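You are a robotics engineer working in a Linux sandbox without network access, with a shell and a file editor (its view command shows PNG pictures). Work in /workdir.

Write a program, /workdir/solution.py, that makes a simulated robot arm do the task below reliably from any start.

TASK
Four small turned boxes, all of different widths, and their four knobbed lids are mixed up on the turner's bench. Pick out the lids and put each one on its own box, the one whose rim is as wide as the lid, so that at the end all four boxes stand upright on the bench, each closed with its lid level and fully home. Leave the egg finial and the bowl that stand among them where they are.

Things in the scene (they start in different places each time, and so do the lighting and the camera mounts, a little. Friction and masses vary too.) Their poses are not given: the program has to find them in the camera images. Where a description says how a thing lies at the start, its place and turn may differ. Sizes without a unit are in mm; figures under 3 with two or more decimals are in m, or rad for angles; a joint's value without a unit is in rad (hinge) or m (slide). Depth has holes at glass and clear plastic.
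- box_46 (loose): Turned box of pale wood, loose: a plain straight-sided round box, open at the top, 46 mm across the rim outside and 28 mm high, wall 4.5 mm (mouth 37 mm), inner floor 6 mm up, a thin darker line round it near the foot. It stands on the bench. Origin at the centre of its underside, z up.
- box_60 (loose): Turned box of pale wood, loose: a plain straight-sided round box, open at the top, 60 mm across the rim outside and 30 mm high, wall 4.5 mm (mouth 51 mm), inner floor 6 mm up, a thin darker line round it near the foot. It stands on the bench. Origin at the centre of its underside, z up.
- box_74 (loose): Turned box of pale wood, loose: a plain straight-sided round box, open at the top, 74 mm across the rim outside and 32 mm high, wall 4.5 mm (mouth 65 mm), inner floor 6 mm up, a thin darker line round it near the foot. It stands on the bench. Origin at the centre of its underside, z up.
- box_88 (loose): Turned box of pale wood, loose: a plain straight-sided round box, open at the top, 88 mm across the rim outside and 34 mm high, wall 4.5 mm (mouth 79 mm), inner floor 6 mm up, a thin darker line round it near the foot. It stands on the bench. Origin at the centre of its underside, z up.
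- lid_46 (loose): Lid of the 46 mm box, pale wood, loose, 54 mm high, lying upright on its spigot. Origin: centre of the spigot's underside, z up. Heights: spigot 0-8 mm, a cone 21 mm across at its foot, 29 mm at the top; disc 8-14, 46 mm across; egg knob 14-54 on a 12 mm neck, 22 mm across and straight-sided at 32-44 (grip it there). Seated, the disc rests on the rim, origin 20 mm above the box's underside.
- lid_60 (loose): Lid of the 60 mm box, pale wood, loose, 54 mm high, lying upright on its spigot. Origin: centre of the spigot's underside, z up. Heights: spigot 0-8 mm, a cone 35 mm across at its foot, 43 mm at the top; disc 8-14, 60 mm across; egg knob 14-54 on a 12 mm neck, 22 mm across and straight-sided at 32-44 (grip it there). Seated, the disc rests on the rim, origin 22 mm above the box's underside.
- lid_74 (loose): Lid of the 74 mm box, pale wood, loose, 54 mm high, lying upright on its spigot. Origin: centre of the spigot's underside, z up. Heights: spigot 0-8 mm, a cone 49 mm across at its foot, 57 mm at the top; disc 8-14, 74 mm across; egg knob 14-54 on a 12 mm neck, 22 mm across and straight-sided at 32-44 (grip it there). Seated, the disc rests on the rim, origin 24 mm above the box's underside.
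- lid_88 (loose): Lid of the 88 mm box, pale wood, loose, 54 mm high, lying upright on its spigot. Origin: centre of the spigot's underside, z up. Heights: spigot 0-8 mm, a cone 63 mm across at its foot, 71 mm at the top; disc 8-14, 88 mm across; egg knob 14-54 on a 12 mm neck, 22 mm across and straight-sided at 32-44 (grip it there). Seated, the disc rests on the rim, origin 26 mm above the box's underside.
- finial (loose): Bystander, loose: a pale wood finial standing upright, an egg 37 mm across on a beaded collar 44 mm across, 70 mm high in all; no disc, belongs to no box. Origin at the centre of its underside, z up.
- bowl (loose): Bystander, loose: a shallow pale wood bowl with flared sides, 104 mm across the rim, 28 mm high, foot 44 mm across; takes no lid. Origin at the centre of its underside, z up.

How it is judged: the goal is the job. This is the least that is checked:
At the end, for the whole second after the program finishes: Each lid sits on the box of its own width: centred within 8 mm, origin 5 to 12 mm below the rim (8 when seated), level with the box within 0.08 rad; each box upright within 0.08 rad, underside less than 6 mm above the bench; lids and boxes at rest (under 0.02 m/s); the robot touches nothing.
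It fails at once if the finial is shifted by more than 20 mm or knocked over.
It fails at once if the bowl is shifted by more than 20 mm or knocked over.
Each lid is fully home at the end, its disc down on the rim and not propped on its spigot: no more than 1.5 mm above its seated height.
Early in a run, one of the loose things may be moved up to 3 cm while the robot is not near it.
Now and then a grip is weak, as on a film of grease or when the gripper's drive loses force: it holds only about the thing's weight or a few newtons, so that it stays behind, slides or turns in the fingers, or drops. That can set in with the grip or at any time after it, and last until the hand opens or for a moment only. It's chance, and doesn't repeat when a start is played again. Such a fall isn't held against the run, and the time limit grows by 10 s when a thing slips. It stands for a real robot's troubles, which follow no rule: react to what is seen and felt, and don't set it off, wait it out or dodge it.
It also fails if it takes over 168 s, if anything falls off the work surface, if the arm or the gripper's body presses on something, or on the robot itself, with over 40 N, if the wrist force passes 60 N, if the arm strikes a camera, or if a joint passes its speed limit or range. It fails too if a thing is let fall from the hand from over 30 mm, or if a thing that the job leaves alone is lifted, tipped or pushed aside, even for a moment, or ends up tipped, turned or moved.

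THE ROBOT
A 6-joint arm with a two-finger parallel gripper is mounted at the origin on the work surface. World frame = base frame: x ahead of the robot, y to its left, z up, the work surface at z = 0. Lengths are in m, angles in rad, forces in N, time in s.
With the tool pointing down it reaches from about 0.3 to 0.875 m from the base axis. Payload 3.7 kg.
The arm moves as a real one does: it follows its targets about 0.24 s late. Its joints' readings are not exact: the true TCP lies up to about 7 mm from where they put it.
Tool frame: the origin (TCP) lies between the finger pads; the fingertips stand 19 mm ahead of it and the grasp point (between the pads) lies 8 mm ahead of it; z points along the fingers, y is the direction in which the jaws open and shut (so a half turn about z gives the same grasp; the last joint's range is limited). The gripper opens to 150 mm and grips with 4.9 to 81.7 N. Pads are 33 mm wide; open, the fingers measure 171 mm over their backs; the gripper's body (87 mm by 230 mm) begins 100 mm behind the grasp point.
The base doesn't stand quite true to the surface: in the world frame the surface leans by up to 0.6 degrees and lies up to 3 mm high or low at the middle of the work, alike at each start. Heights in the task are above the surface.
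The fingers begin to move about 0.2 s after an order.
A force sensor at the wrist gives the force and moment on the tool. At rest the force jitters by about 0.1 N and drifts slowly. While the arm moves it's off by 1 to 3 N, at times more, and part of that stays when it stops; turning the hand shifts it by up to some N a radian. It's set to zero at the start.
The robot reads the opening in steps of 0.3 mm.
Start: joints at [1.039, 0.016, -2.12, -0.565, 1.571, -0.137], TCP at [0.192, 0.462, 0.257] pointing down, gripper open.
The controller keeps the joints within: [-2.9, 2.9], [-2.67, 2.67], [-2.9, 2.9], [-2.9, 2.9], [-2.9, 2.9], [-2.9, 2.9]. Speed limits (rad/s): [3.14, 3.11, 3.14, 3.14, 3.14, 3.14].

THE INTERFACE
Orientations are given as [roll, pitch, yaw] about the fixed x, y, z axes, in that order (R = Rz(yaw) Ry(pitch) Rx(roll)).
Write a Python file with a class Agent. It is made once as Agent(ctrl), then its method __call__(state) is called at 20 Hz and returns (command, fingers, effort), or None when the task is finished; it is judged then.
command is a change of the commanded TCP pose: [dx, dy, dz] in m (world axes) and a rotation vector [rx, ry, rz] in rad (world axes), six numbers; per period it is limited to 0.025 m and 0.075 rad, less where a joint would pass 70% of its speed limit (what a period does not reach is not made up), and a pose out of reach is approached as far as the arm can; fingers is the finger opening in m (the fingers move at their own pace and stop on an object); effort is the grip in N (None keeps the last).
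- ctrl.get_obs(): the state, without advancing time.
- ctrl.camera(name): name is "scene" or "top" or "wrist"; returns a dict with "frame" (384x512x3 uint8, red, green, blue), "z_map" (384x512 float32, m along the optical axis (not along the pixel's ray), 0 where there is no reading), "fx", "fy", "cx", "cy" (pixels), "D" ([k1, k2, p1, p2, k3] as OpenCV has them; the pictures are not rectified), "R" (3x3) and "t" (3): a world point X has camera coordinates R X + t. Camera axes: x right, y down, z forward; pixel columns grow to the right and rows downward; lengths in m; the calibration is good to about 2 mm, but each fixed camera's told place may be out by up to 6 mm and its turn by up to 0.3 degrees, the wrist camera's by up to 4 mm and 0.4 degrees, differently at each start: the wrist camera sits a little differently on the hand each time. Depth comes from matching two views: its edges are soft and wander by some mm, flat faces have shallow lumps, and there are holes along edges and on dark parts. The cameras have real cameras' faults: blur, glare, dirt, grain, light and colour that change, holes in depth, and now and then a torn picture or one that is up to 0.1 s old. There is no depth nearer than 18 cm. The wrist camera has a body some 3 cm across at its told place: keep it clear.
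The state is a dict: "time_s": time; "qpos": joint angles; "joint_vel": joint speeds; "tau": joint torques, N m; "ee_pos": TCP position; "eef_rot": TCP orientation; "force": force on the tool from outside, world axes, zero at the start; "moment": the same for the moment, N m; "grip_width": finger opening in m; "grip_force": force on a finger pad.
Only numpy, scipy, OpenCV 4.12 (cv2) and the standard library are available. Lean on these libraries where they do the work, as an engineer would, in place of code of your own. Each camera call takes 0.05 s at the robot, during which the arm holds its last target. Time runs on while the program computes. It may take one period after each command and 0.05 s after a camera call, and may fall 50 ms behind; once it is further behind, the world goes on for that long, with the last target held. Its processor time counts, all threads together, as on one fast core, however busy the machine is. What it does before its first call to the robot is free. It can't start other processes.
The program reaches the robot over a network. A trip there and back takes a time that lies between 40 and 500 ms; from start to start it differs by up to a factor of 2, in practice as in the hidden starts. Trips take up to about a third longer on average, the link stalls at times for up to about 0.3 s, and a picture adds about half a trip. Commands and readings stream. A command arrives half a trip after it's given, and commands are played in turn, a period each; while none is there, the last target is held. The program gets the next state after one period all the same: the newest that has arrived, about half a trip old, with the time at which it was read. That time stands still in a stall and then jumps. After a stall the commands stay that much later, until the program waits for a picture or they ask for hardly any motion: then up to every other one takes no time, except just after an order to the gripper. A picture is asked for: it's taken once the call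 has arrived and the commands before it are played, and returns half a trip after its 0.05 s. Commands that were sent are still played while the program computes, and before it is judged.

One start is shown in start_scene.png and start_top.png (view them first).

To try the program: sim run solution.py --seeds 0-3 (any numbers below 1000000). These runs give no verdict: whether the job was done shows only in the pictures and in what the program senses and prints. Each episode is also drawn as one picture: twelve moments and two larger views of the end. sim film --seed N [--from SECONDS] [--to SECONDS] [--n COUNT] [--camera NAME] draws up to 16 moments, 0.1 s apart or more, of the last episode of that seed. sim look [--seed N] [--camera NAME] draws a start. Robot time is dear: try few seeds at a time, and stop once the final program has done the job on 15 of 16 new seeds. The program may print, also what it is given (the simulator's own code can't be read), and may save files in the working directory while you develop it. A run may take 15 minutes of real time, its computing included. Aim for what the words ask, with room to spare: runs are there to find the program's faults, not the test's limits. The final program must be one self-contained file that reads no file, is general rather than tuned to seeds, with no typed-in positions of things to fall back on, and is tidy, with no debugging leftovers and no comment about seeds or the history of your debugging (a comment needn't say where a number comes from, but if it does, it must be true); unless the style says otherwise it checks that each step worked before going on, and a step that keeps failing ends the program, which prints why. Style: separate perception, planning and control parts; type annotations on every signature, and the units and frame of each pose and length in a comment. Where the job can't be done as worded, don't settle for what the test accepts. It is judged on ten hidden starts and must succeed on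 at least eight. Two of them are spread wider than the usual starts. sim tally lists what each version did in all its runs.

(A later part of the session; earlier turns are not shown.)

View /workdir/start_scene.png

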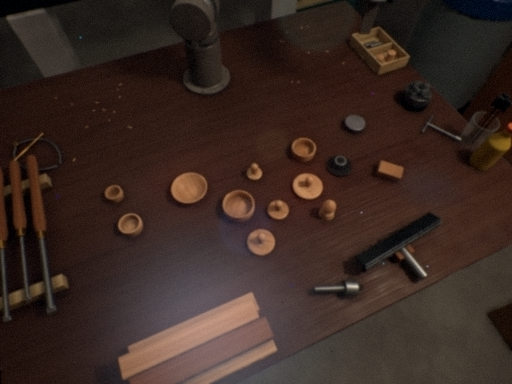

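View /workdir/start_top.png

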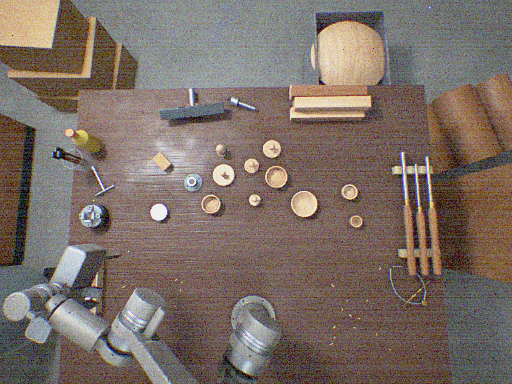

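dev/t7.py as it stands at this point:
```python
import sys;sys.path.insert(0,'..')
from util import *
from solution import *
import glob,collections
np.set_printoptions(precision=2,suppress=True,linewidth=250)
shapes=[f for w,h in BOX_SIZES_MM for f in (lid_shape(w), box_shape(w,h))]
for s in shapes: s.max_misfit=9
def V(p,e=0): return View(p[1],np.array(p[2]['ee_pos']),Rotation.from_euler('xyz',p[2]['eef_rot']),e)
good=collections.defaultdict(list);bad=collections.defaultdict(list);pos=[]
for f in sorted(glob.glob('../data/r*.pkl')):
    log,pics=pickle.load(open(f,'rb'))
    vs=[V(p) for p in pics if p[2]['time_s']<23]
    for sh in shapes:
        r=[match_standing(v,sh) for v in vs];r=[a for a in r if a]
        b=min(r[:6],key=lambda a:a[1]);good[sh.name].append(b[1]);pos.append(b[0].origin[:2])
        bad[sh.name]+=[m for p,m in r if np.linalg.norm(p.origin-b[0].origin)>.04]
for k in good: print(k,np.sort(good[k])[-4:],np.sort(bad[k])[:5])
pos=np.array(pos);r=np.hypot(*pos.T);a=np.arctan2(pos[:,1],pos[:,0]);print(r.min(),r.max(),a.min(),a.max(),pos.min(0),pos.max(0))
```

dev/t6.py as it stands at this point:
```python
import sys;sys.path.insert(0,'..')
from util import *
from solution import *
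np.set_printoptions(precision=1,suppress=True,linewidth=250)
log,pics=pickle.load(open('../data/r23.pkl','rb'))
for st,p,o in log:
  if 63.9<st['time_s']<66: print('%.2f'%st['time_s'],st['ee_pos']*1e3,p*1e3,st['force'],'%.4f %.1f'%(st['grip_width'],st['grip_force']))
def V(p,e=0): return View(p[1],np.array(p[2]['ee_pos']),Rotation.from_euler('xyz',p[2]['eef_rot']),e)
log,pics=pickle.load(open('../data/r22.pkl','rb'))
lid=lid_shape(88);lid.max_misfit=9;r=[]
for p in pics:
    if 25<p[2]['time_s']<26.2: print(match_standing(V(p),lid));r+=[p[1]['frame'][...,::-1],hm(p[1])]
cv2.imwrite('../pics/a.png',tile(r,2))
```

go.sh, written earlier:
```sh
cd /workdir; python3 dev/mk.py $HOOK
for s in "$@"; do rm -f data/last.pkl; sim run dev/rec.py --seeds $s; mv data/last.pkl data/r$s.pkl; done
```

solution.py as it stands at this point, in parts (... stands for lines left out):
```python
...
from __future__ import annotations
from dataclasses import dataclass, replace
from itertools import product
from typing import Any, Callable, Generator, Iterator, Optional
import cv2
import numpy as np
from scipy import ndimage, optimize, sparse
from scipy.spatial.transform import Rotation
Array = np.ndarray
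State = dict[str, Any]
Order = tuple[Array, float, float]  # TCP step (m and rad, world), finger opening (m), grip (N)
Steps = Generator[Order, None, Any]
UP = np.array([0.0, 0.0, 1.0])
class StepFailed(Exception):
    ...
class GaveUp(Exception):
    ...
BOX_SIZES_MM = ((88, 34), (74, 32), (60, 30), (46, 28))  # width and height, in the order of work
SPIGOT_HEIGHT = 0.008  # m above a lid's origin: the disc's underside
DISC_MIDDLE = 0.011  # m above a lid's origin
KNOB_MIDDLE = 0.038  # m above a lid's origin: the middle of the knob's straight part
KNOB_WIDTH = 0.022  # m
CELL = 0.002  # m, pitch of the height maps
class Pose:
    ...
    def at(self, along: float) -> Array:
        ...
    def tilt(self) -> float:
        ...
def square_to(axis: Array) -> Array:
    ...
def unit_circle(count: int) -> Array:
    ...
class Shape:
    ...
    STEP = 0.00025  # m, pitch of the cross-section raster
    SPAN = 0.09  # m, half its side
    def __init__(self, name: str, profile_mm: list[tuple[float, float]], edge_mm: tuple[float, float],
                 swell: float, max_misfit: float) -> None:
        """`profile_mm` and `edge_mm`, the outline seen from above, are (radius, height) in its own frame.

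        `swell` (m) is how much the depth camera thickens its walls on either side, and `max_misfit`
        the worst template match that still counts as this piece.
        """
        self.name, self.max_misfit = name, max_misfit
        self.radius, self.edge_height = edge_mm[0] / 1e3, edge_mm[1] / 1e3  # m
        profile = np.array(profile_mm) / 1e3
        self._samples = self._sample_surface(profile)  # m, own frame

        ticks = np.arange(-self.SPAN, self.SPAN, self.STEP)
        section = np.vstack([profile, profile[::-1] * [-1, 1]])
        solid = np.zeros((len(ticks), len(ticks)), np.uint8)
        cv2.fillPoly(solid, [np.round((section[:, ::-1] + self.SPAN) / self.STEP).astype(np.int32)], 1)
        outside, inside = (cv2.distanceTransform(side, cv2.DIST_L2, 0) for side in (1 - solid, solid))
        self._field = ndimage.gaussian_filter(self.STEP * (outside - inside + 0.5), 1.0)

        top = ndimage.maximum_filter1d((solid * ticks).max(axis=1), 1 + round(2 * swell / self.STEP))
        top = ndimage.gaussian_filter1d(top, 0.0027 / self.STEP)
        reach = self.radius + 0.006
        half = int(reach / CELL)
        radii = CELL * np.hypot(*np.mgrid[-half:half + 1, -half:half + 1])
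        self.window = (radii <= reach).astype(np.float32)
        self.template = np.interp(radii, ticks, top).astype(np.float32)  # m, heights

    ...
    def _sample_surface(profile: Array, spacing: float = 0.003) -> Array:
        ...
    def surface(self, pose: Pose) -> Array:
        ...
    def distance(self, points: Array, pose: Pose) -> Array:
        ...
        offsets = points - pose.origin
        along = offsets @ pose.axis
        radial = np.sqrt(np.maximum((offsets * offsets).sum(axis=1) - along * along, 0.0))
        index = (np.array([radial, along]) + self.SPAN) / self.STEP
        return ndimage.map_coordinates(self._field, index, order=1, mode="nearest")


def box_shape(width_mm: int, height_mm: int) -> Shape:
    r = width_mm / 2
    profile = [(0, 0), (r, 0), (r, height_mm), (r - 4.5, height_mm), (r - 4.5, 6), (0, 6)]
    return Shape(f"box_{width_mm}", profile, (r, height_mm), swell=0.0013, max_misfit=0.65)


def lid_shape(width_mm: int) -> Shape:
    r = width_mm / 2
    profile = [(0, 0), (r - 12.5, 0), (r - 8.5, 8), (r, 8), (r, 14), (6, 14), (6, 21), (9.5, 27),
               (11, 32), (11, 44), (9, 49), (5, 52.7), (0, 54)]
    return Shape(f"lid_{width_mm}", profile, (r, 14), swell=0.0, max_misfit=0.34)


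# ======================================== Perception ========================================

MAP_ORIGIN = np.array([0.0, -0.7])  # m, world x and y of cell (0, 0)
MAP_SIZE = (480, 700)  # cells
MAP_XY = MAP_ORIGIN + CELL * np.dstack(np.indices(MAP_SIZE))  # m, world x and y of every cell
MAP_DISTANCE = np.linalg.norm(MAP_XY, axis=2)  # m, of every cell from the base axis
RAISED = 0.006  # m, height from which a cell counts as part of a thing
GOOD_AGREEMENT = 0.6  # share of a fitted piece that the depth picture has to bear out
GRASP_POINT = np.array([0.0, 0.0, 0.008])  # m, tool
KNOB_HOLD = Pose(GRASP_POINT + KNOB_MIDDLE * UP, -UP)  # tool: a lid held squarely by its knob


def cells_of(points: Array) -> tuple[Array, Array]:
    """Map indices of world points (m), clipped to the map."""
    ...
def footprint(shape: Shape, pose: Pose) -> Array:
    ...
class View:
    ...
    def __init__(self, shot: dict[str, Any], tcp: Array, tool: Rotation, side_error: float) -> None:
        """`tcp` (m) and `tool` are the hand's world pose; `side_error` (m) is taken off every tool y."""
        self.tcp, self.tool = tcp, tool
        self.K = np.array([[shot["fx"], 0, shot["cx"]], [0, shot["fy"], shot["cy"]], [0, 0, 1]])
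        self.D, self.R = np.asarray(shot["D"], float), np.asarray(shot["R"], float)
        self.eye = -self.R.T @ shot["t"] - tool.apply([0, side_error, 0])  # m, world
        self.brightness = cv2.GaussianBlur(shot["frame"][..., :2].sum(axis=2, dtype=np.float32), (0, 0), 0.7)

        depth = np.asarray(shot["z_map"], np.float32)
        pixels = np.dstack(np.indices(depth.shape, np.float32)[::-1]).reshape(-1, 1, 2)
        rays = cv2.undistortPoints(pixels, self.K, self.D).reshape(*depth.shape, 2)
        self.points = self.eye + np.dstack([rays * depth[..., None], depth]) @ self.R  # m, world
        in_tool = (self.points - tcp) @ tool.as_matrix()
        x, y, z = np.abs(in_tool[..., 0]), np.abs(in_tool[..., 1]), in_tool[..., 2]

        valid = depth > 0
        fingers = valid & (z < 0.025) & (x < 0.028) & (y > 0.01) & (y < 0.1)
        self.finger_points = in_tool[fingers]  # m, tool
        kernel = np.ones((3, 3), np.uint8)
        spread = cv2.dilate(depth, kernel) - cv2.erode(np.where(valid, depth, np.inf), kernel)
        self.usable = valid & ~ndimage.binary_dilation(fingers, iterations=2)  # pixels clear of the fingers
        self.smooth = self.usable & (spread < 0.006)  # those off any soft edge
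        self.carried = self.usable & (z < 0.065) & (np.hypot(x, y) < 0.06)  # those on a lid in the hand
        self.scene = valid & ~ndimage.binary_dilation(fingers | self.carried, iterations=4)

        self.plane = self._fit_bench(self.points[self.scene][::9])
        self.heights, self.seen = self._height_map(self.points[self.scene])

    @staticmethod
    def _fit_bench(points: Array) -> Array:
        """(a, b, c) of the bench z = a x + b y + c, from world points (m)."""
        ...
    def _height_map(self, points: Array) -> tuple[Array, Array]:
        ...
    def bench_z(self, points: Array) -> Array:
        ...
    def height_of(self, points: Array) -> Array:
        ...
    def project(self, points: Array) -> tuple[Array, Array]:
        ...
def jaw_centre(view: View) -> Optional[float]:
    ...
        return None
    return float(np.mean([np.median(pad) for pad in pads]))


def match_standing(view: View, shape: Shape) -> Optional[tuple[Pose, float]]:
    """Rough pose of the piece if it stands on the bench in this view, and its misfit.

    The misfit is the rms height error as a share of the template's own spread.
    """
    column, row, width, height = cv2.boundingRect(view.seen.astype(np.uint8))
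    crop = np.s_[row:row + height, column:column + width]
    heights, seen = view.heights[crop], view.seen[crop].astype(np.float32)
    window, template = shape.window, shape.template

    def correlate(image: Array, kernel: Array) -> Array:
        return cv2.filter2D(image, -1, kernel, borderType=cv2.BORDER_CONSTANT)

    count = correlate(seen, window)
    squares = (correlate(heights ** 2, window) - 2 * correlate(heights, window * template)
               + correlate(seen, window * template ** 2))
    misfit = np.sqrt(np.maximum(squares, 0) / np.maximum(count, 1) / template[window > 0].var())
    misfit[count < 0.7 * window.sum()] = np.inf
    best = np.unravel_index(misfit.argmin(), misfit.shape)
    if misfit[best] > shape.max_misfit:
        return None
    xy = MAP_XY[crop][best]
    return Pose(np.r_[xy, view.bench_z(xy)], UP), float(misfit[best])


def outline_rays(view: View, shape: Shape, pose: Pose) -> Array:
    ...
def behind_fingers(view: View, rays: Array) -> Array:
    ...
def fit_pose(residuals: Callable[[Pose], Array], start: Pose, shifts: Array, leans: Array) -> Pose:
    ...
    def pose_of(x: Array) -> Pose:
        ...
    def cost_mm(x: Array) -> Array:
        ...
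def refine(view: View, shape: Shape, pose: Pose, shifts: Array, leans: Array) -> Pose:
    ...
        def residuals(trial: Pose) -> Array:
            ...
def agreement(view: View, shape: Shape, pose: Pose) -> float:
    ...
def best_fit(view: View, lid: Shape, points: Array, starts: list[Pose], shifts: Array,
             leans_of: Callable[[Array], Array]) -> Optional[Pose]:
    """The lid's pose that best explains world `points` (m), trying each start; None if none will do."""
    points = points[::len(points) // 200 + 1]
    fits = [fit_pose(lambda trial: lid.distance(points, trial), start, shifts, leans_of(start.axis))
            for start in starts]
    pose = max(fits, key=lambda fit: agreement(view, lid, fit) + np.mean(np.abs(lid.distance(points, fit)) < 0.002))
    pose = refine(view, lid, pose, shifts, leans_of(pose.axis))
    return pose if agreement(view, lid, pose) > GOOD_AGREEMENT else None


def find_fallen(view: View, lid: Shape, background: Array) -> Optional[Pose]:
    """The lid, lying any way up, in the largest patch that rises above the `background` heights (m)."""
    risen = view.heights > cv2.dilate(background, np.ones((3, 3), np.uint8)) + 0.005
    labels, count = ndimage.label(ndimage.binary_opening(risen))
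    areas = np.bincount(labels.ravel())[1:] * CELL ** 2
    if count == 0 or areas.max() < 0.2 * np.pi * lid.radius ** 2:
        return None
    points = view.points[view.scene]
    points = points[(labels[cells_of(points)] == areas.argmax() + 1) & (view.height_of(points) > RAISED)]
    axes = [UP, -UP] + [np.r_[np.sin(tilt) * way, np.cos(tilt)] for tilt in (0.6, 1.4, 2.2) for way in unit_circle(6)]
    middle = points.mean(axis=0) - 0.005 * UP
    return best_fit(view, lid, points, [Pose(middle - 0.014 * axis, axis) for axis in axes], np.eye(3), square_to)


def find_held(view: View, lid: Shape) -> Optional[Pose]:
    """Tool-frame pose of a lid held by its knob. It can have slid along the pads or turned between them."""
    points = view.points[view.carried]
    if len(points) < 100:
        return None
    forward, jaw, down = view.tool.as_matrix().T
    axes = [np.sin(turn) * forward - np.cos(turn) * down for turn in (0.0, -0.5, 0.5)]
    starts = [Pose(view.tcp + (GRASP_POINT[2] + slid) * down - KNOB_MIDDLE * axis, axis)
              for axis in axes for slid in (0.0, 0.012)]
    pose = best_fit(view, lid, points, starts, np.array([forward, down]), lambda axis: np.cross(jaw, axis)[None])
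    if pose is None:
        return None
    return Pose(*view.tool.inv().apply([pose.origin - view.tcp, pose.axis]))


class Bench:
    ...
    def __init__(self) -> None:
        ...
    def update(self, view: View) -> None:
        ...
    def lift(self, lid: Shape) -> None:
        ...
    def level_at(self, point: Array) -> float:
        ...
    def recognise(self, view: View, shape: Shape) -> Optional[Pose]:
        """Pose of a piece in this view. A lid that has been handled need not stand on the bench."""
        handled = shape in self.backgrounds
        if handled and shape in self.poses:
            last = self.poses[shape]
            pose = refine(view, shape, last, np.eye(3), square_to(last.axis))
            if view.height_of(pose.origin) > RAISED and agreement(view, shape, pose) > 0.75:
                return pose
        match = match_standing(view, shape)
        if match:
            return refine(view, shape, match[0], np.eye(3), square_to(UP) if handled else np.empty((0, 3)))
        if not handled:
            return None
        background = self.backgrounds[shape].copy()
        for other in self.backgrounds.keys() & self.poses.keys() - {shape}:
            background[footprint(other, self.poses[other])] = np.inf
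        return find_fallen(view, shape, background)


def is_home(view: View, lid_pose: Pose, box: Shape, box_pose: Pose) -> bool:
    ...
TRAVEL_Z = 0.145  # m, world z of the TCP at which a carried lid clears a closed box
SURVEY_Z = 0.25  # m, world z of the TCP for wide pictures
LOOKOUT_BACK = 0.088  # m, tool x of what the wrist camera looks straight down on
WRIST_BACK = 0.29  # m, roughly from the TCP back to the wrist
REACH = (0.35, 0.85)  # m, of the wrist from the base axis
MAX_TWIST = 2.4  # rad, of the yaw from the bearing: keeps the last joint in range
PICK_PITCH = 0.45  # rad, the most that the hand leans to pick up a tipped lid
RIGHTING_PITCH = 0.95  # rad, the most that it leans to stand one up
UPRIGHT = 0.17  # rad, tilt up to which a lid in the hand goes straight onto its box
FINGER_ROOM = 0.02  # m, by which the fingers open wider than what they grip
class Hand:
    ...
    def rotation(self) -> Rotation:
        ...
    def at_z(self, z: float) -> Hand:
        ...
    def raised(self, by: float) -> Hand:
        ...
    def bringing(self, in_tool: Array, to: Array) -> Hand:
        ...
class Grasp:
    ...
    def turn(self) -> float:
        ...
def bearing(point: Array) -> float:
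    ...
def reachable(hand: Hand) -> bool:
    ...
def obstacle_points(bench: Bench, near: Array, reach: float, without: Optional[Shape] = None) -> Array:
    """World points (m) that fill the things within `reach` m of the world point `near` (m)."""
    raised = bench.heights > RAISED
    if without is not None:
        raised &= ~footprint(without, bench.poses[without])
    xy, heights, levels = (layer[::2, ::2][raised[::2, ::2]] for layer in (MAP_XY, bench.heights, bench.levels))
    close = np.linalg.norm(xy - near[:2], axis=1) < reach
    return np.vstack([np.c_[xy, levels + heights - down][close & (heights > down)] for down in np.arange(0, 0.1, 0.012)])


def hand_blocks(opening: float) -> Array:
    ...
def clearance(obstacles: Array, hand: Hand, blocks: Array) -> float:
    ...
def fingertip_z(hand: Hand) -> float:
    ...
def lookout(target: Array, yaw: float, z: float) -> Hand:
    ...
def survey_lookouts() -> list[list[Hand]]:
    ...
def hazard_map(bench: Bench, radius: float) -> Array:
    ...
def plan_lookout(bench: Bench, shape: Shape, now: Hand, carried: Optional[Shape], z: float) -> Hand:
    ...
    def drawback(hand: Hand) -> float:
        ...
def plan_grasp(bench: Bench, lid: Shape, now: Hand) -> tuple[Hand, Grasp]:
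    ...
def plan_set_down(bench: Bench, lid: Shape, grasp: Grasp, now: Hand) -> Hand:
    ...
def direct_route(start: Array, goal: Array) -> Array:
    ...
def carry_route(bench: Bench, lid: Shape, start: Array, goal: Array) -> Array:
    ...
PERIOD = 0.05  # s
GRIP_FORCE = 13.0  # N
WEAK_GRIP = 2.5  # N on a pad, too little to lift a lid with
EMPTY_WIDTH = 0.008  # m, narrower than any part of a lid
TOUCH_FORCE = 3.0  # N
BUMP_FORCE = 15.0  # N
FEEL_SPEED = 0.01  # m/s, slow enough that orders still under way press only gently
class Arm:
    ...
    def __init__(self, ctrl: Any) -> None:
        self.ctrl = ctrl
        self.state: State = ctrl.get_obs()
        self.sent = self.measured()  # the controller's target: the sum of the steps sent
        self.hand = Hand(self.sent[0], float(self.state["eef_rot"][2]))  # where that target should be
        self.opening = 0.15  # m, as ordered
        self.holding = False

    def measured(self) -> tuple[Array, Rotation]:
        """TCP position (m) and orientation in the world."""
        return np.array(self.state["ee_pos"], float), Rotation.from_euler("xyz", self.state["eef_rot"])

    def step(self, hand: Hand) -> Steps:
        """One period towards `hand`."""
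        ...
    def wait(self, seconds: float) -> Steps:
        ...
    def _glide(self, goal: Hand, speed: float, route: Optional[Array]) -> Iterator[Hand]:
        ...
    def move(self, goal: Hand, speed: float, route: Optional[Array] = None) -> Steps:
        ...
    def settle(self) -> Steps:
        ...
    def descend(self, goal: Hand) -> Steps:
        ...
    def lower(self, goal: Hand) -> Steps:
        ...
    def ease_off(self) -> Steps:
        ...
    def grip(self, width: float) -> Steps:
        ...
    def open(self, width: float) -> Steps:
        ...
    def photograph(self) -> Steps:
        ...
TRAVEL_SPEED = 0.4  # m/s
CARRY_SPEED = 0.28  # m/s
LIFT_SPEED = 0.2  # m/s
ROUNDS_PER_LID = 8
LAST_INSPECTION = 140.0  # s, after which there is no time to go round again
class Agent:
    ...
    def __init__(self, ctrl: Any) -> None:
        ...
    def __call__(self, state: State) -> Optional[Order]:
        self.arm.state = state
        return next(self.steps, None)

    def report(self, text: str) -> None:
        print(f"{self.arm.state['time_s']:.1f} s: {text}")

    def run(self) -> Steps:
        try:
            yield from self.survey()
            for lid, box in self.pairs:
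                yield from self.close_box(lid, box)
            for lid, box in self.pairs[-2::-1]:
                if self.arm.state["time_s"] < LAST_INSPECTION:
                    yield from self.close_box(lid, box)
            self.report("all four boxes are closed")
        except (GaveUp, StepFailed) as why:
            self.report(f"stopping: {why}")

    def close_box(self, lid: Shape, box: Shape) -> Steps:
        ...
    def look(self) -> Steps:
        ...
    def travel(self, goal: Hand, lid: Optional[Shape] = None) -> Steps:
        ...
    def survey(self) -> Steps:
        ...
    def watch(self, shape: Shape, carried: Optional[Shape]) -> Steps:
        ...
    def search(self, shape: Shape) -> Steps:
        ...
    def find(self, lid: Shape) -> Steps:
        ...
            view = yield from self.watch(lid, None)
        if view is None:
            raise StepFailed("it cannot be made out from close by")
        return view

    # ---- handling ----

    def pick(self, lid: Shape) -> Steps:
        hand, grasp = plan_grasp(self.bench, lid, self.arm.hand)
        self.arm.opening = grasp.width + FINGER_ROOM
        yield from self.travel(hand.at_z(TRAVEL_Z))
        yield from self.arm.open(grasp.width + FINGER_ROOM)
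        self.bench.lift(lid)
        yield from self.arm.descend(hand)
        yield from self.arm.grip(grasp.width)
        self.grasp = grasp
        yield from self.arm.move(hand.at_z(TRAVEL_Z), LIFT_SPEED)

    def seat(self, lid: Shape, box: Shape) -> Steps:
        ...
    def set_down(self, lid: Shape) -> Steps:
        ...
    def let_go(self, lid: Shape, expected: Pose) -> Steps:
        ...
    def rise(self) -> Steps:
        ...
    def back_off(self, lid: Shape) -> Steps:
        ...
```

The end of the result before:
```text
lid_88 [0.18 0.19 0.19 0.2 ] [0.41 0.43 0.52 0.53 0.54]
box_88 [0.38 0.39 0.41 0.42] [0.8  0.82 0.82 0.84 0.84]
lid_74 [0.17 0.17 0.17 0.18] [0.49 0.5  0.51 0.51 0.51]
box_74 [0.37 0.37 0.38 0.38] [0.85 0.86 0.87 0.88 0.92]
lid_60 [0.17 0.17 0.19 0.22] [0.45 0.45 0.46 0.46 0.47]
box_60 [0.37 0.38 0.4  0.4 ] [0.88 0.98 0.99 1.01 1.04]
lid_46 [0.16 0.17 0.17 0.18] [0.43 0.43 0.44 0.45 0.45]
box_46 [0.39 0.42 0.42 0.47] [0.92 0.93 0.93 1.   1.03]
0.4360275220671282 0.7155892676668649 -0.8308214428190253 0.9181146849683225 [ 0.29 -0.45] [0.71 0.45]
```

```bash
cd /workdir; python3 - <<'E'
s=open('solution.py').read()
def rep(a,b):
    global s
    assert s.count(a)==1,a
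    s=s.replace(a,b)
rep("""        self.window = (radii <= reach).astype(np.float32)
""","""        self.window = (radii <= reach).astype(np.float32)
        self.border = self.window * (radii > self.radius - 0.003)
""")
rep("""    The misfit is the rms height error as a share of the template's own spread.
""","""    The misfit is the rms height error as a share of the template's own spread. In the template's
    border, heights are cut off at the piece's edge, so that a tall neighbour counts for little.
""")
rep("""    squares = (correlate(heights ** 2, window) - 2 * correlate(heights, window * template)
               + correlate(seen, window * template ** 2))
""","""    squares = correlate(seen, window * template ** 2)
    for zone, image in ((window - shape.border, heights), (shape.border, np.minimum(heights, shape.edge_height))):
        squares += correlate(image ** 2, zone) - 2 * correlate(image, zone * template)
""")
open('solution.py','w').write(s)
E
cd dev; OMP_NUM_THREADS=1 python3 t7.py; python3 t6.py | tail -2; cd ..
cat dev/hook_log.py > dev/h.py; cat >> dev/h.py <<'E'

_pg2=plan_grasp;_n=[0]
def plan_grasp(b,lid,now):
    h,g=_pg2(b,lid,now);_n[0]+=1;spot=b.poses[lid].at(KNOB_MIDDLE)
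    if _n[0]==1: h=h.raised(.011); print('   TEST slid')
    if _n[0]==2: h=Hand(spot,h.yaw,.12).bringing(GRASP_POINT,spot); print('   TEST small turn')
    if _n[0]==4: h=Hand(spot,h.yaw,-.38).bringing(GRASP_POINT,spot).raised(.004); print('   TEST big turn')
    return h,g
E
HOOK=dev/h.py bash dev/go.sh 24
cp dev/hook_slip.py dev/h.py; echo 'NDROP=3;WINDOW=(22,55)' >> dev/h.py; HOOK=dev/h.py bash dev/go.sh 25 26
```

```text
lid_88 [0.18 0.19 0.19 0.2 ] [0.26 0.27 0.52 0.53 0.54]
box_88 [0.36 0.38 0.41 0.42] [0.8  0.82 0.82 0.84 0.84]
lid_74 [0.17 0.17 0.17 0.18] [0.49 0.5  0.5  0.5  0.51]
box_74 [0.37 0.37 0.38 0.38] [0.85 0.86 0.87 0.88 0.92]
lid_60 [0.17 0.17 0.19 0.22] [0.45 0.45 0.46 0.46 0.47]
box_60 [0.37 0.38 0.4  0.4 ] [0.88 0.98 0.99 1.01 1.04]
lid_46 [0.16 0.17 0.17 0.18] [0.43 0.43 0.44 0.45 0.45]
box_46 [0.39 0.42 0.42 0.47] [0.92 0.93 0.93 1.   1.03]
0.4360275220671282 0.7155892676668649 -0.8308214428190253 0.9181146849683225 [ 0.29 -0.45] [0.71 0.45]
(Pose(origin=array([ 0.5, -0.2, -0. ]), axis=array([0., 0., 1.])), 0.24557502567768097)
(Pose(origin=array([ 0.5, -0.2, -0. ]), axis=array([0., 0., 1.])), 0.24052345752716064)
seed 24: ran (121.55 s, 4.05 s of it while the program computed)
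  peaks (forces smoothed over 0.04 s; joint_speed as a share of its limit): {'wrist_N': 16.05, 'joint_speed': 0.54}
  printed:
       16.3 is_home box_88 False proud -26.0 tilt 0.000 off [96.8, -74.8]
       TEST slid
       22.4 find_held [-1.0, -0.0, 11.2] turn -0.01
       28.5 lowered -0.2
       31.8 is_home box_88 True proud 0.3 tilt 0.007 off [-0.7, -0.0]
       34.5 is_home box_74 False proud -23.9 tilt 0.000 off [-101.5, 692.0]
       TEST small turn
       44.8 find_held [2.5, 0.0, 0.5] turn -0.13
       51.3 lowered -0.2
       54.8 is_home box_74 True proud 0.2 tilt 0.003 off [-1.6, 1.5]
       58.3 is_home box_60 False proud -21.9 tilt 0.000 off [-262.1, 138.5]
       65.1 find_held [-0.3, 0.0, -0.9] turn -0.00
       71.2 lowered 0.7
       74.7 is_home box_60 True proud 0.3 tilt 0.006 off [0.8, 1.4]
       77.5 is_home box_46 False proud -20.3 tilt 0.000 off [-89.5, -351.6]
       TEST big turn
       84.8 find_held [-13.2, 0.0, -1.8] turn 0.41
    84.8 s: lid_46: it is not square in the fingers
       84.8 plan_set_down [477.9, 229.0, 41.0] yaw 0.45 pitch -0.41 turn 0.41
       91.5 lowered 3.2
       95.7 is_home box_46 False proud -20.1 tilt 0.008 off [-88.9, -7.9]
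       101.7 find_held [-0.5, 0.0, -0.5] turn -0.01
       108.0 lowered 0.3
       111.3 is_home box_46 True proud -0.0 tilt 0.019 off [0.3, 1.9]
       113.9 is_home box_60 True proud 0.4 tilt 0.002 off [0.0, 3.1]
       117.2 is_home box_74 True proud 0.3 tilt 0.005 off [-2.3, 3.2]
       120.1 is_home box_88 True proud 0.2 tilt 0.003 off [2.8, -0.7]
    120.1 s: all four boxes are closed
seed 24 drawn, picture: /workdir/pics/film_16_24.png
1 run
seed 25: ran (131.28 s, 4.97 s of it while the program computed)
  peaks (forces smoothed over 0.04 s; joint_speed as a share of its limit): {'wrist_N': 25.01, 'joint_speed': 0.3}
  printed:
       18.2 is_home box_88 False proud -26.2 tilt 0.000 off [98.0, 133.8]
       22.8 TEST DROP at [543.3, 402.7, 143.6]
    23.6 s: lid_88: the lid slipped out of the fingers
       27.3 is_home box_88 False proud -26.2 tilt 0.010 off [7.7, 125.1]
       32.2 TEST DROP at [419.3, 406.9, 144.5]
    33.0 s: lid_88: the lid slipped out of the fingers
       34.7 find_fallen [303.2, 353.3, 2.2] tilt 0.01 ag 0.94
       37.0 is_home box_88 False proud -26.3 tilt 0.016 off [-146.8, 85.4]
       44.0 find_held [-0.8, 0.0, 1.1] turn -0.01
       51.0 lowered -1.6
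       54.3 is_home box_88 True proud -0.4 tilt 0.012 off [-0.5, 0.9]
       57.5 is_home box_74 False proud -24.2 tilt 0.000 off [239.4, 106.6]
       64.7 find_held [-0.5, 0.0, 1.3] turn -0.01
       71.6 lowered -1.3
       74.8 is_home box_74 True proud -0.4 tilt 0.010 off [-0.4, -0.0]
       77.4 is_home box_60 False proud -22.1 tilt 0.000 off [155.4, 268.6]
    81.3 s: lid_60: the lid slipped out of the fingers
       83.7 is_home box_60 False proud -22.2 tilt 0.011 off [153.0, 269.5]
       92.1 find_held [-0.2, -0.0, 1.0] turn -0.00
       99.0 lowered -1.1
       102.3 is_home box_60 True proud -0.4 tilt 0.006 off [-0.4, 0.3]
       104.9 is_home box_46 False proud -20.4 tilt 0.000 off [-59.6, 92.5]
       111.6 find_held [-1.7, 0.0, 0.7] turn 0.02
       118.5 lowered -1.1
       121.9 is_home box_46 True proud -0.6 tilt 0.015 off [0.2, 0.4]
       124.2 is_home box_60 True proud -0.3 tilt 0.008 off [-0.3, 1.0]
       126.4 is_home box_74 True proud -0.3 tilt 0.009 off [-0.5, 0.6]
       129.7 is_home box_88 True proud -0.3 tilt 0.010 off [-0.6, 1.5]
    129.7 s: all four boxes are closed
seed 25 drawn, picture: /workdir/pics/film_17_25.png
1 run
seed 26: ran (131.32 s, 5.21 s of it while the program computed)
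  peaks (forces smoothed over 0.04 s; joint_speed as a share of its limit): {'wrist_N': 12.21, 'joint_speed': 0.53}
  printed:
       16.7 is_home box_88 False proud -26.0 tilt 0.000 off [110.2, -275.1]
       23.5 find_held [-0.3, 0.0, 0.0] turn -0.01
       29.6 lowered 0.0
       33.0 is_home box_88 True proud 0.0 tilt 0.006 off [-0.2, -0.3]
       35.4 is_home box_74 False proud -23.9 tilt 0.000 off [-114.7, 279.4]
       41.2 TEST DROP at [408.3, -69.5, 145.3]
    42.1 s: lid_74: the lid slipped out of the fingers
       44.0 find_fallen [452.2, -191.0, 9.3] tilt 0.40 ag 0.93
       44.5 is_home box_74 False proud -15.0 tilt 0.397 off [-53.9, -81.1]
       grasp [438.6, -179.4, 51.7] yaw -0.71 pitch -0.40 turn 0.00 w 0.022
       54.6 find_held [-5.3, 0.0, -1.5] turn -0.00
       60.8 lowered 1.9
       64.2 is_home box_74 True proud 0.1 tilt 0.005 off [-0.3, 1.6]
       67.0 is_home box_60 False proud -22.0 tilt 0.000 off [-2.1, -171.7]
       71.8 TEST DROP at [481.8, -415.6, 143.9]
    72.7 s: lid_60: the lid slipped out of the fingers
       77.3 is_home box_60 False proud -22.0 tilt 0.011 off [-153.0, -199.8]
       82.5 TEST DROP at [362.4, -286.0, 144.4]
    83.3 s: lid_60: the lid slipped out of the fingers
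       85.5 is_home box_60 False proud -22.1 tilt 0.012 off [-83.6, 17.4]
       91.4 find_held [0.0, 0.0, -0.9] turn 0.01
       97.5 lowered 0.5
       100.8 is_home box_60 True proud 0.0 tilt 0.009 off [1.0, 0.5]
       103.6 is_home box_46 False proud -20.3 tilt 0.000 off [350.5, 366.3]
       113.1 find_held [-1.0, 0.0, -1.4] turn 0.05
       119.2 lowered 0.7
       122.5 is_home box_46 True proud -0.0 tilt 0.010 off [0.9, 0.4]
       125.2 is_home box_60 True proud 0.1 tilt 0.004 off [0.7, -1.6]
       127.4 is_home box_74 True proud 0.2 tilt 0.003 off [-0.5, -0.3]
       129.8 is_home box_88 True proud 0.0 tilt 0.008 off [-2.5, 2.1]
    129.8 s: all four boxes are closed
seed 26 drawn, picture: /workdir/pics/film_18_26.png
1 run
```

```bash
cd /workdir; python3 - <<'E'
s=open('solution.py').read()
def rep(a,b):
    global s
    assert s.count(a)==1,a
    s=s.replace(a,b)
old=s[s.index("def find_fallen("):s.index("def find_held(")]
rep(old,'''def find_fallen(view: View, lid: Shape, background: Array) -> Optional[Pose]:
    """The lid, lying any way up, in one of the patches that rise above the `background` heights (m)."""
    risen = view.heights > cv2.dilate(background, np.ones((3, 3), np.uint8)) + RAISED
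    labels, _ = ndimage.label(ndimage.binary_opening(risen))
    areas = np.bincount(labels.ravel())[1:] * CELL ** 2
    points = view.points[view.scene]
    points = points[view.height_of(points) > RAISED]
    leaning = [np.r_[np.sin(tilt) * way, np.cos(tilt)] for tilt in (0.6, 1.4, 2.2) for way in unit_circle(6)]
    for index in np.argsort(-areas)[:3]:
        if areas[index] < 0.2 * np.pi * lid.radius ** 2:
            break
        patch = points[labels[cells_of(points)] == index + 1]
        middle = patch.mean(axis=0) - 0.005 * UP
        starts = [Pose(middle - lid.edge_height * axis, axis) for axis in (UP, -UP, *leaning)]
        pose = best_fit(view, lid, patch, starts, np.eye(3), square_to)
        if pose is not None:
            return pose
    return None


''')
rep("GOOD_AGREEMENT = 0.6 ","GOOD_AGREEMENT = 0.7 ")
rep("agreement(view, shape, pose) > 0.75","agreement(view, shape, pose) > GOOD_AGREEMENT")
rep('''    pose = max(fits, key=lambda fit: agreement(view, lid, fit) + np.mean(np.abs(lid.distance(points, fit)) < 0.002))
''','''    merits = [agreement(view, lid, fit) + np.mean(np.abs(lid.distance(points, fit)) < 0.002) for fit in fits]
    pose = fits[np.argmax(merits)]
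''')
rep('''    return np.vstack([np.c_[xy, levels + heights - down][close & (heights > down)] for down in np.arange(0, 0.1, 0.012)])
''','''    return np.vstack([np.c_[xy, levels + heights - down][close & (heights > down)]
                      for down in np.arange(0, 0.1, 0.012)])
''')
rep('''    def pick(self, lid: Shape) -> Steps:
''','''    def pick(self, lid: Shape) -> Steps:
        """Grip a lid where it was just seen and lift it to travel height."""
''')
rep('''    def run(self) -> Steps:
''','''    def run(self) -> Steps:
        """Close the boxes, widest first, then go back and make sure that the earlier ones are still closed."""
''')
rep('''def box_shape(width_mm: int, height_mm: int) -> Shape:
''','''def box_shape(width_mm: int, height_mm: int) -> Shape:
    """An open box; its outline is the outer edge of the rim."""
''')
rep('''def lid_shape(width_mm: int) -> Shape:
''','''def lid_shape(width_mm: int) -> Shape:
    """A lid; its outline is the upper edge of the disc."""
''')
rep("    def measured(self) -> tuple[Array, Rotation]:","    def measured(self) -> tuple[Array, Rotation]:")
rep("self.sent = self.measured()  # the controller's target: the sum of the steps sent","self.sent = self.measured()  # m, world: the controller's target, summed from the steps sent")
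rep("self.plane = self._fit_bench(self.points[self.scene][::9])","self.plane = self._fit_bench(self.points[self.scene][::9])  # world")
rep("self.heights, self.seen = self._height_map(self.points[self.scene])","self.heights, self.seen = self._height_map(self.points[self.scene])  # m, by map cell")
open('solution.py','w').write(s)
E
awk 'length>120' solution.py; python3 -m pyflakes solution.py 2>/dev/null; sed -n '425,700p' solution.py; cd dev;  OMP_NUM_THREADS=1 python3 t5.py | tail -5
```

View /workdir/pics/film_18_26.png

```text
    def recognise(self, view: View, shape: Shape) -> Optional[Pose]:
        """Pose of a piece in this view. A lid that has been handled need not stand on the bench."""
        handled = shape in self.backgrounds
        if handled and shape in self.poses:
            last = self.poses[shape]
            pose = refine(view, shape, last, np.eye(3), square_to(last.axis))
            if view.height_of(pose.origin) > RAISED and agreement(view, shape, pose) > GOOD_AGREEMENT:
                return pose
        match = match_standing(view, shape)
        if match:
            return refine(view, shape, match[0], np.eye(3), square_to(UP) if handled else np.empty((0, 3)))
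        if not handled:
            return None
        background = self.backgrounds[shape].copy()
        for other in self.backgrounds.keys() & self.poses.keys() - {shape}:
            background[footprint(other, self.poses[other])] = np.inf
        return find_fallen(view, shape, background)


def is_home(view: View, lid_pose: Pose, box: Shape, box_pose: Pose) -> bool:
    """Whether a lid lies level over its box with its disc down at the height of the rim."""
    proud = view.height_of(lid_pose.at(SPIGOT_HEIGHT)) - box.edge_height
    off_centre = np.linalg.norm((lid_pose.origin - box_pose.origin)[:2])
    return bool(-0.002 < proud < 0.001 and lid_pose.tilt < 0.04 and off_centre < 0.012)


# ========================================= Planning =========================================

TRAVEL_Z = 0.145  # m, world z of the TCP at which a carried lid clears a closed box
SURVEY_Z = 0.25  # m, world z of the TCP for wide pictures
LOOKOUT_BACK = 0.088  # m, tool x of what the wrist camera looks straight down on
WRIST_BACK = 0.29  # m, roughly from the TCP back to the wrist
REACH = (0.35, 0.85)  # m, of the wrist from the base axis
MAX_TWIST = 2.4  # rad, of the yaw from the bearing: keeps the last joint in range
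PICK_PITCH = 0.45  # rad, the most that the hand leans to pick up a tipped lid
RIGHTING_PITCH = 0.95  # rad, the most that it leans to stand one up
UPRIGHT = 0.17  # rad, tilt up to which a lid in the hand goes straight onto its box
FINGER_ROOM = 0.02  # m, by which the fingers open wider than what they grip


@dataclass(frozen=True)
class Hand:
    """A world pose of the tool: pointing down, leant about the jaw axis and turned about the vertical."""

    tcp: Array  # m
    yaw: float  # rad, not wrapped, so that a turn never passes the last joint's stop
    pitch: float = 0.0  # rad, positive leans the wrist towards the camera's side

    @property
    def rotation(self) -> Rotation:
        return Rotation.from_euler("xyz", [np.pi, self.pitch, self.yaw])

    def at_z(self, z: float) -> Hand:
        """The same with the TCP at world `z` (m)."""
        return replace(self, tcp=np.r_[self.tcp[:2], z])

    def raised(self, by: float) -> Hand:
        """The same `by` m higher."""
        return self.at_z(self.tcp[2] + by)

    def bringing(self, in_tool: Array, to: Array) -> Hand:
        """The same attitude with the point `in_tool` (m, tool) at the point `to` (m, world)."""
        return replace(self, tcp=to - self.rotation.apply(in_tool))


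@dataclass(frozen=True)
class Grasp:
    """How a lid is held."""

    lid: Pose  # tool frame
    width: float  # m between the pads

    @property
    def turn(self) -> float:
        """Angle (rad) by which the lid leans towards tool x when the hand points straight down."""
        return float(np.arctan2(self.lid.axis[0], -self.lid.axis[2]))


def bearing(point: Array) -> float:
    """Direction (rad) of a world point from the base axis."""
    return float(np.arctan2(point[1], point[0]))


def reachable(hand: Hand) -> bool:
    """Whether the arm can take this pose without folding up or bringing its wrist low over the bench."""
    pointing = hand.rotation.apply(UP)
    wrist = (hand.tcp - WRIST_BACK * pointing)[:2]
    distance = np.linalg.norm(wrist)
    return bool(REACH[0] < distance < REACH[1] and abs(hand.yaw - bearing(wrist)) < MAX_TWIST
                and pointing[:2] @ wrist / distance < np.sin(PICK_PITCH))


def obstacle_points(bench: Bench, near: Array, reach: float, without: Optional[Shape] = None) -> Array:
    """World points (m) that fill the things within `reach` m of the world point `near` (m)."""
    raised = bench.heights > RAISED
    if without is not None:
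        raised &= ~footprint(without, bench.poses[without])
    xy, heights, levels = (layer[::2, ::2][raised[::2, ::2]] for layer in (MAP_XY, bench.heights, bench.levels))
    close = np.linalg.norm(xy - near[:2], axis=1) < reach
    return np.vstack([np.c_[xy, levels + heights - down][close & (heights > down)]
                      for down in np.arange(0, 0.1, 0.012)])


def hand_blocks(opening: float) -> Array:
    """Low and high corners (m, tool) of blocks round the two fingers, the body and the camera."""
    inner, outer = opening / 2, opening / 2 + 0.011
    return np.array([[(-0.0165, inner, -0.092), (0.0165, outer, 0.019)],
                     [(-0.0165, -outer, -0.092), (0.0165, -inner, 0.019)],
                     [(-0.044, -0.115, -WRIST_BACK), (0.044, 0.115, -0.092)],
                     [(0.055, -0.04, -0.215), (0.105, 0.015, -0.165)]])


def clearance(obstacles: Array, hand: Hand, blocks: Array) -> float:
    """Least distance (m) from world points to `blocks` (m, tool) that move with the hand."""
    points = (obstacles - hand.tcp) @ hand.rotation.as_matrix()
    gaps = np.maximum(np.maximum(blocks[:, None, 0] - points, points - blocks[:, None, 1]), 0.0)
    return float(np.sqrt((gaps * gaps).sum(axis=2).min(initial=1.0)))


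def fingertip_z(hand: Hand) -> float:
    """World z (m) of the lowest corner of the fingers."""
    return float(hand.tcp[2] - 0.019 * np.cos(hand.pitch) - 0.0165 * abs(np.sin(hand.pitch)))


def lookout(target: Array, yaw: float, z: float) -> Hand:
    """The hand at world `z` (m) with its camera over the world point `target` (m)."""
    return Hand(np.r_[target[:2] - LOOKOUT_BACK * np.array([np.cos(yaw), np.sin(yaw)]), z], yaw)


def survey_lookouts() -> list[list[Hand]]:
    """Sweeps across the arm's reach: a main one, then a farther and a nearer one for what it missed."""
    return [[lookout(np.array([x, y]), np.pi / 2, SURVEY_Z) for y in np.linspace(start, end, count)]
            for x, start, end, count in ((0.5, 0.44, -0.44, 6), (0.64, -0.35, 0.35, 5), (0.4, 0.35, -0.35, 5))]


def hazard_map(bench: Bench, radius: float) -> Array:
    """How bad it is to carry a lid of `radius` m over each cell.

    Bare bench is best, boxes and lids are worse, and things to be left alone or out of reach are worst.
    """
    hazard = np.where(bench.heights > RAISED, 4.0, 0.0).astype(np.float32)
    for shape, pose in bench.poses.items():
        hazard[footprint(shape, pose)] /= 4
    hazard[bench.heights > 0.088] = 100.0
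    size = 2 * round((radius + 0.012) / CELL) + 1
    hazard = cv2.morphologyEx(hazard, cv2.MORPH_OPEN, np.ones((3, 3), np.uint8))
    hazard = cv2.dilate(hazard, cv2.getStructuringElement(cv2.MORPH_ELLIPSE, (size, size)))
    inside_reach = np.minimum(MAP_DISTANCE - REACH[0], REACH[1] - MAP_DISTANCE)  # m
    return hazard + ~bench.known + 2 * (inside_reach < 0.05) + 100 * (inside_reach < 0)


def plan_lookout(bench: Bench, shape: Shape, now: Hand, carried: Optional[Shape], z: float) -> Hand:
    """Where to look down on a piece from, with the TCP at world `z` (m).

    With a `carried` lid the piece is its box, and the same yaw must leave room to let the lid go.
    """
    pose = bench.poses[shape]
    obstacles = obstacle_points(bench, pose.origin, 0.23, without=shape)
    tall = obstacles[obstacles[:, 2] > 0.07]
    blocks = hand_blocks(KNOB_WIDTH + FINGER_ROOM)
    hands = [lookout(pose.at(DISC_MIDDLE), now.yaw + turn, z) for turn in np.radians(np.arange(-270, 271, 15))]
    hands = [hand for hand in hands if reachable(hand) and clearance(tall, hand, blocks) > 0.015]
    if not hands:
        raise StepFailed(f"{shape.name} is out of reach")
    if carried is None:
        return min(hands, key=lambda hand: abs(hand.yaw - now.yaw))
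    hazard = hazard_map(bench, carried.radius)
    seat = pose.at(shape.edge_height - SPIGOT_HEIGHT)
    obstacles = obstacle_points(bench, seat, 0.08, without=shape)

    def drawback(hand: Hand) -> float:
        room = clearance(obstacles, hand.bringing(KNOB_HOLD.origin, seat), blocks)
        return abs(hand.yaw - now.yaw) + hazard[cells_of(hand.tcp)] + 1e3 * max(0.012 - room, 0.0)

    return min(hands, key=drawback)


def plan_grasp(bench: Bench, lid: Shape, now: Hand) -> tuple[Hand, Grasp]:
    """Grip a lid by its knob or, if it lies on its side, across its disc, with most room for the hand."""
    pose = bench.poses[lid]
    by_knob = pose.tilt < 1.2
    spot, width = (pose.at(KNOB_MIDDLE), KNOB_WIDTH) if by_knob else (pose.at(DISC_MIDDLE), 2 * lid.radius)
    tipped = pose.tilt > UPRIGHT
    obstacles = obstacle_points(bench, spot, 0.2, without=lid)
    options = []
    for turn, lean in product(np.radians(np.arange(-360, 361, 10)), (0.0, PICK_PITCH / 2, PICK_PITCH)):
        yaw = (bearing(pose.axis) if tipped else now.yaw) + turn
        askew = abs(np.sin(pose.tilt) * np.sin(turn)) if tipped else 0.0  # of the jaws to the lid's axis
        if askew > 0.3:
            continue
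        pitch = min(lean, pose.tilt) * np.sign(np.cos(turn)) if tipped else lean
        hand = Hand(spot, yaw, pitch).bringing(GRASP_POINT, spot)
        hand = hand.raised(max(bench.level_at(spot) + 0.006 - fingertip_z(hand), 0.0))
        if not reachable(hand):
            continue
        room = clearance(obstacles, hand, hand_blocks(width + FINGER_ROOM))
        lean_merit = (8 if tipped else -80) * abs(pitch)  # for an upright lid, leaning is the last resort
        if room > 0.001:
            options.append((1e3 * min(room, 0.012) + lean_merit - 30 * askew - abs(yaw - now.yaw), hand))
    if not options:
        raise StepFailed(f"there is no room to grip {lid.name}")
    hand = max(options, key=lambda option: option[0])[1]
    return hand, Grasp(Pose(*hand.rotation.inv().apply([pose.origin - hand.tcp, pose.axis])), width)


def plan_set_down(bench: Bench, lid: Shape, grasp: Grasp, now: Hand) -> Hand:
    """The nearest free place to set the held lid on the bench, as upright as the hand can turn it."""
    pitch = float(np.clip(-grasp.turn, -RIGHTING_PITCH, RIGHTING_PITCH))
    free = (bench.known | ndimage.binary_closing(bench.known, iterations=5)) & (bench.heights < RAISED)
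    room = CELL * cv2.distanceTransform(free.astype(np.uint8), cv2.DIST_L2, 5)
    spots = MAP_XY[::15, ::15][room[::15, ::15] > lid.radius + 0.035]
    spots = spots[np.linalg.norm(spots, axis=1) > REACH[0] + 0.06]
    obstacles = obstacle_points(bench, now.tcp, np.inf)
    for spot in sorted(spots, key=lambda xy: np.linalg.norm(xy - now.tcp[:2])):
        level = bench.level_at(spot)
        nearby = obstacles[np.linalg.norm(obstacles[:, :2] - spot, axis=1) < 0.3]
        for yaw in sorted(bearing(spot) + np.radians([-110, -70, 0, 70, 110]), key=lambda yaw: abs(yaw - now.yaw)):
            hand = Hand(now.tcp, yaw, pitch).bringing(grasp.lid.at(DISC_MIDDLE), np.r_[spot, level])
            lowest = hand.tcp[2] + hand.rotation.apply(lid.surface(grasp.lid))[:, 2].min()
            hand = hand.raised(level - min(lowest, fingertip_z(hand) - 0.004))
            if reachable(hand) and clearance(nearby, hand, hand_blocks(grasp.width + FINGER_ROOM)) > 0.015:
                return hand
    raise StepFailed(f"there is no free place to set {lid.name} down")


def direct_route(start: Array, goal: Array) -> Array:
    """World points (m) on a straight line, bent outwards where that would pass too near the base."""
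    route = np.linspace(start, goal, 30)
    route[1:-1, :2] *= np.maximum(REACH[0] / np.linalg.norm(route[1:-1, :2], axis=1, keepdims=True), 1.0)
    return route


def carry_route(bench: Bench, lid: Shape, start: Array, goal: Array) -> Array:
    """World points (m) of a smooth route that keeps the lid over bare bench as far as it can."""
    stride = 5  # map cells to a node of the search
    xy = MAP_XY[::stride, ::stride]
    cost = ndimage.gaussian_filter(1 + 3 * hazard_map(bench, lid.radius)[::stride, ::stride], 0.7).ravel()
    nodes = np.arange(cost.size).reshape(xy.shape[:2])
    links = [(nodes[:-1], nodes[1:]), (nodes[:, :-1], nodes[:, 1:]),
             (nodes[:-1, :-1], nodes[1:, 1:]), (nodes[:-1, 1:], nodes[1:, :-1])]
    tails, heads = (np.concatenate([link[end].ravel() for link in links]) for end in (0, 1))
    xy = xy.reshape(-1, 2)
    weights = (cost[tails] + cost[heads]) * np.linalg.norm(xy[tails] - xy[heads], axis=1)
    first, last = (np.linalg.norm(xy - point[:2], axis=1).argmin() for point in (start, goal))
    graph = sparse.csr_matrix((weights, (tails, heads)), shape=(cost.size, cost.size))
    _, towards_goal = sparse.csgraph.dijkstra(graph, directed=False, indices=last, return_predecessors=True)
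    path = [first]
    while path[-1] != last:
        path.append(towards_goal[path[-1]])
    route = np.vstack([start[:2], xy[path[1:-1]], goal[:2]])
    route = ndimage.gaussian_filter1d(np.pad(route, ((6, 6), (0, 0)), "edge"), 2.0, axis=0, truncate=3.0)
    return np.c_[route, np.linspace(start[2], goal[2], len(route))]


# ========================================== Control =========================================

PERIOD = 0.05  # s
GRIP_FORCE = 13.0  # N
WEAK_GRIP = 2.5  # N on a pad, too little to lift a lid with
EMPTY_WIDTH = 0.008  # m, narrower than any part of a lid
TOUCH_FORCE = 3.0  # N
BUMP_FORCE = 15.0  # N
FEEL_SPEED = 0.01  # m/s, slow enough that orders still under way press only gently


class Arm:
    """Streams smooth motions of the hand, and watches the grip and the wrist force."""

    def __init__(self, ctrl: Any) -> None:
        self.ctrl = ctrl
        self.state: State = ctrl.get_obs()
        self.sent = self.measured()  # m, world: the controller's target, summed from the steps sent
        self.hand = Hand(self.sent[0], float(self.state["eef_rot"][2]))  # where that target should be
        self.opening = 0.15  # m, as ordered
        self.holding = False

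lid_60 held [-1.1  0.  -0.4] turn 0.011 ag 0.94 t 0.03 view 0.03 grasp 0.02 look 0.03 route 0.03 | home True 0.1 0.011 ag 0.91 fallen (array([-0., -0., -0.]), 0.01) 0.11
lid_46 held [-1.3 -0.  -0.7] turn 0.015 ag 0.96 t 0.03 view 0.03 grasp 0.03 look 0.03 route 0.03 | home True -0.2 0.007 ag 0.89 fallen (array([ 0.,  0., -0.]), 0.01) 0.11
[ 305.3 -326.5   35. ] 119.93940387738347 0.9614695340501792 0.11538052558898926 -0.001420700032278782
Hand(tcp=array([ 0.3, -0.3,  0. ]), yaw=np.float64(-0.4033420415203217), pitch=np.float64(-0.225)) Grasp(lid=Pose(origin=array([0., 0., 0.]), axis=array([-1. ,  0. ,  0.3])), width=0.06) -1.8683375005395946 0.0062863826751708984
Hand(tcp=array([ 0.3, -0.3,  0. ]), yaw=np.float64(-0.8017901377054535), pitch=0.95) 0.008357763290405273
```

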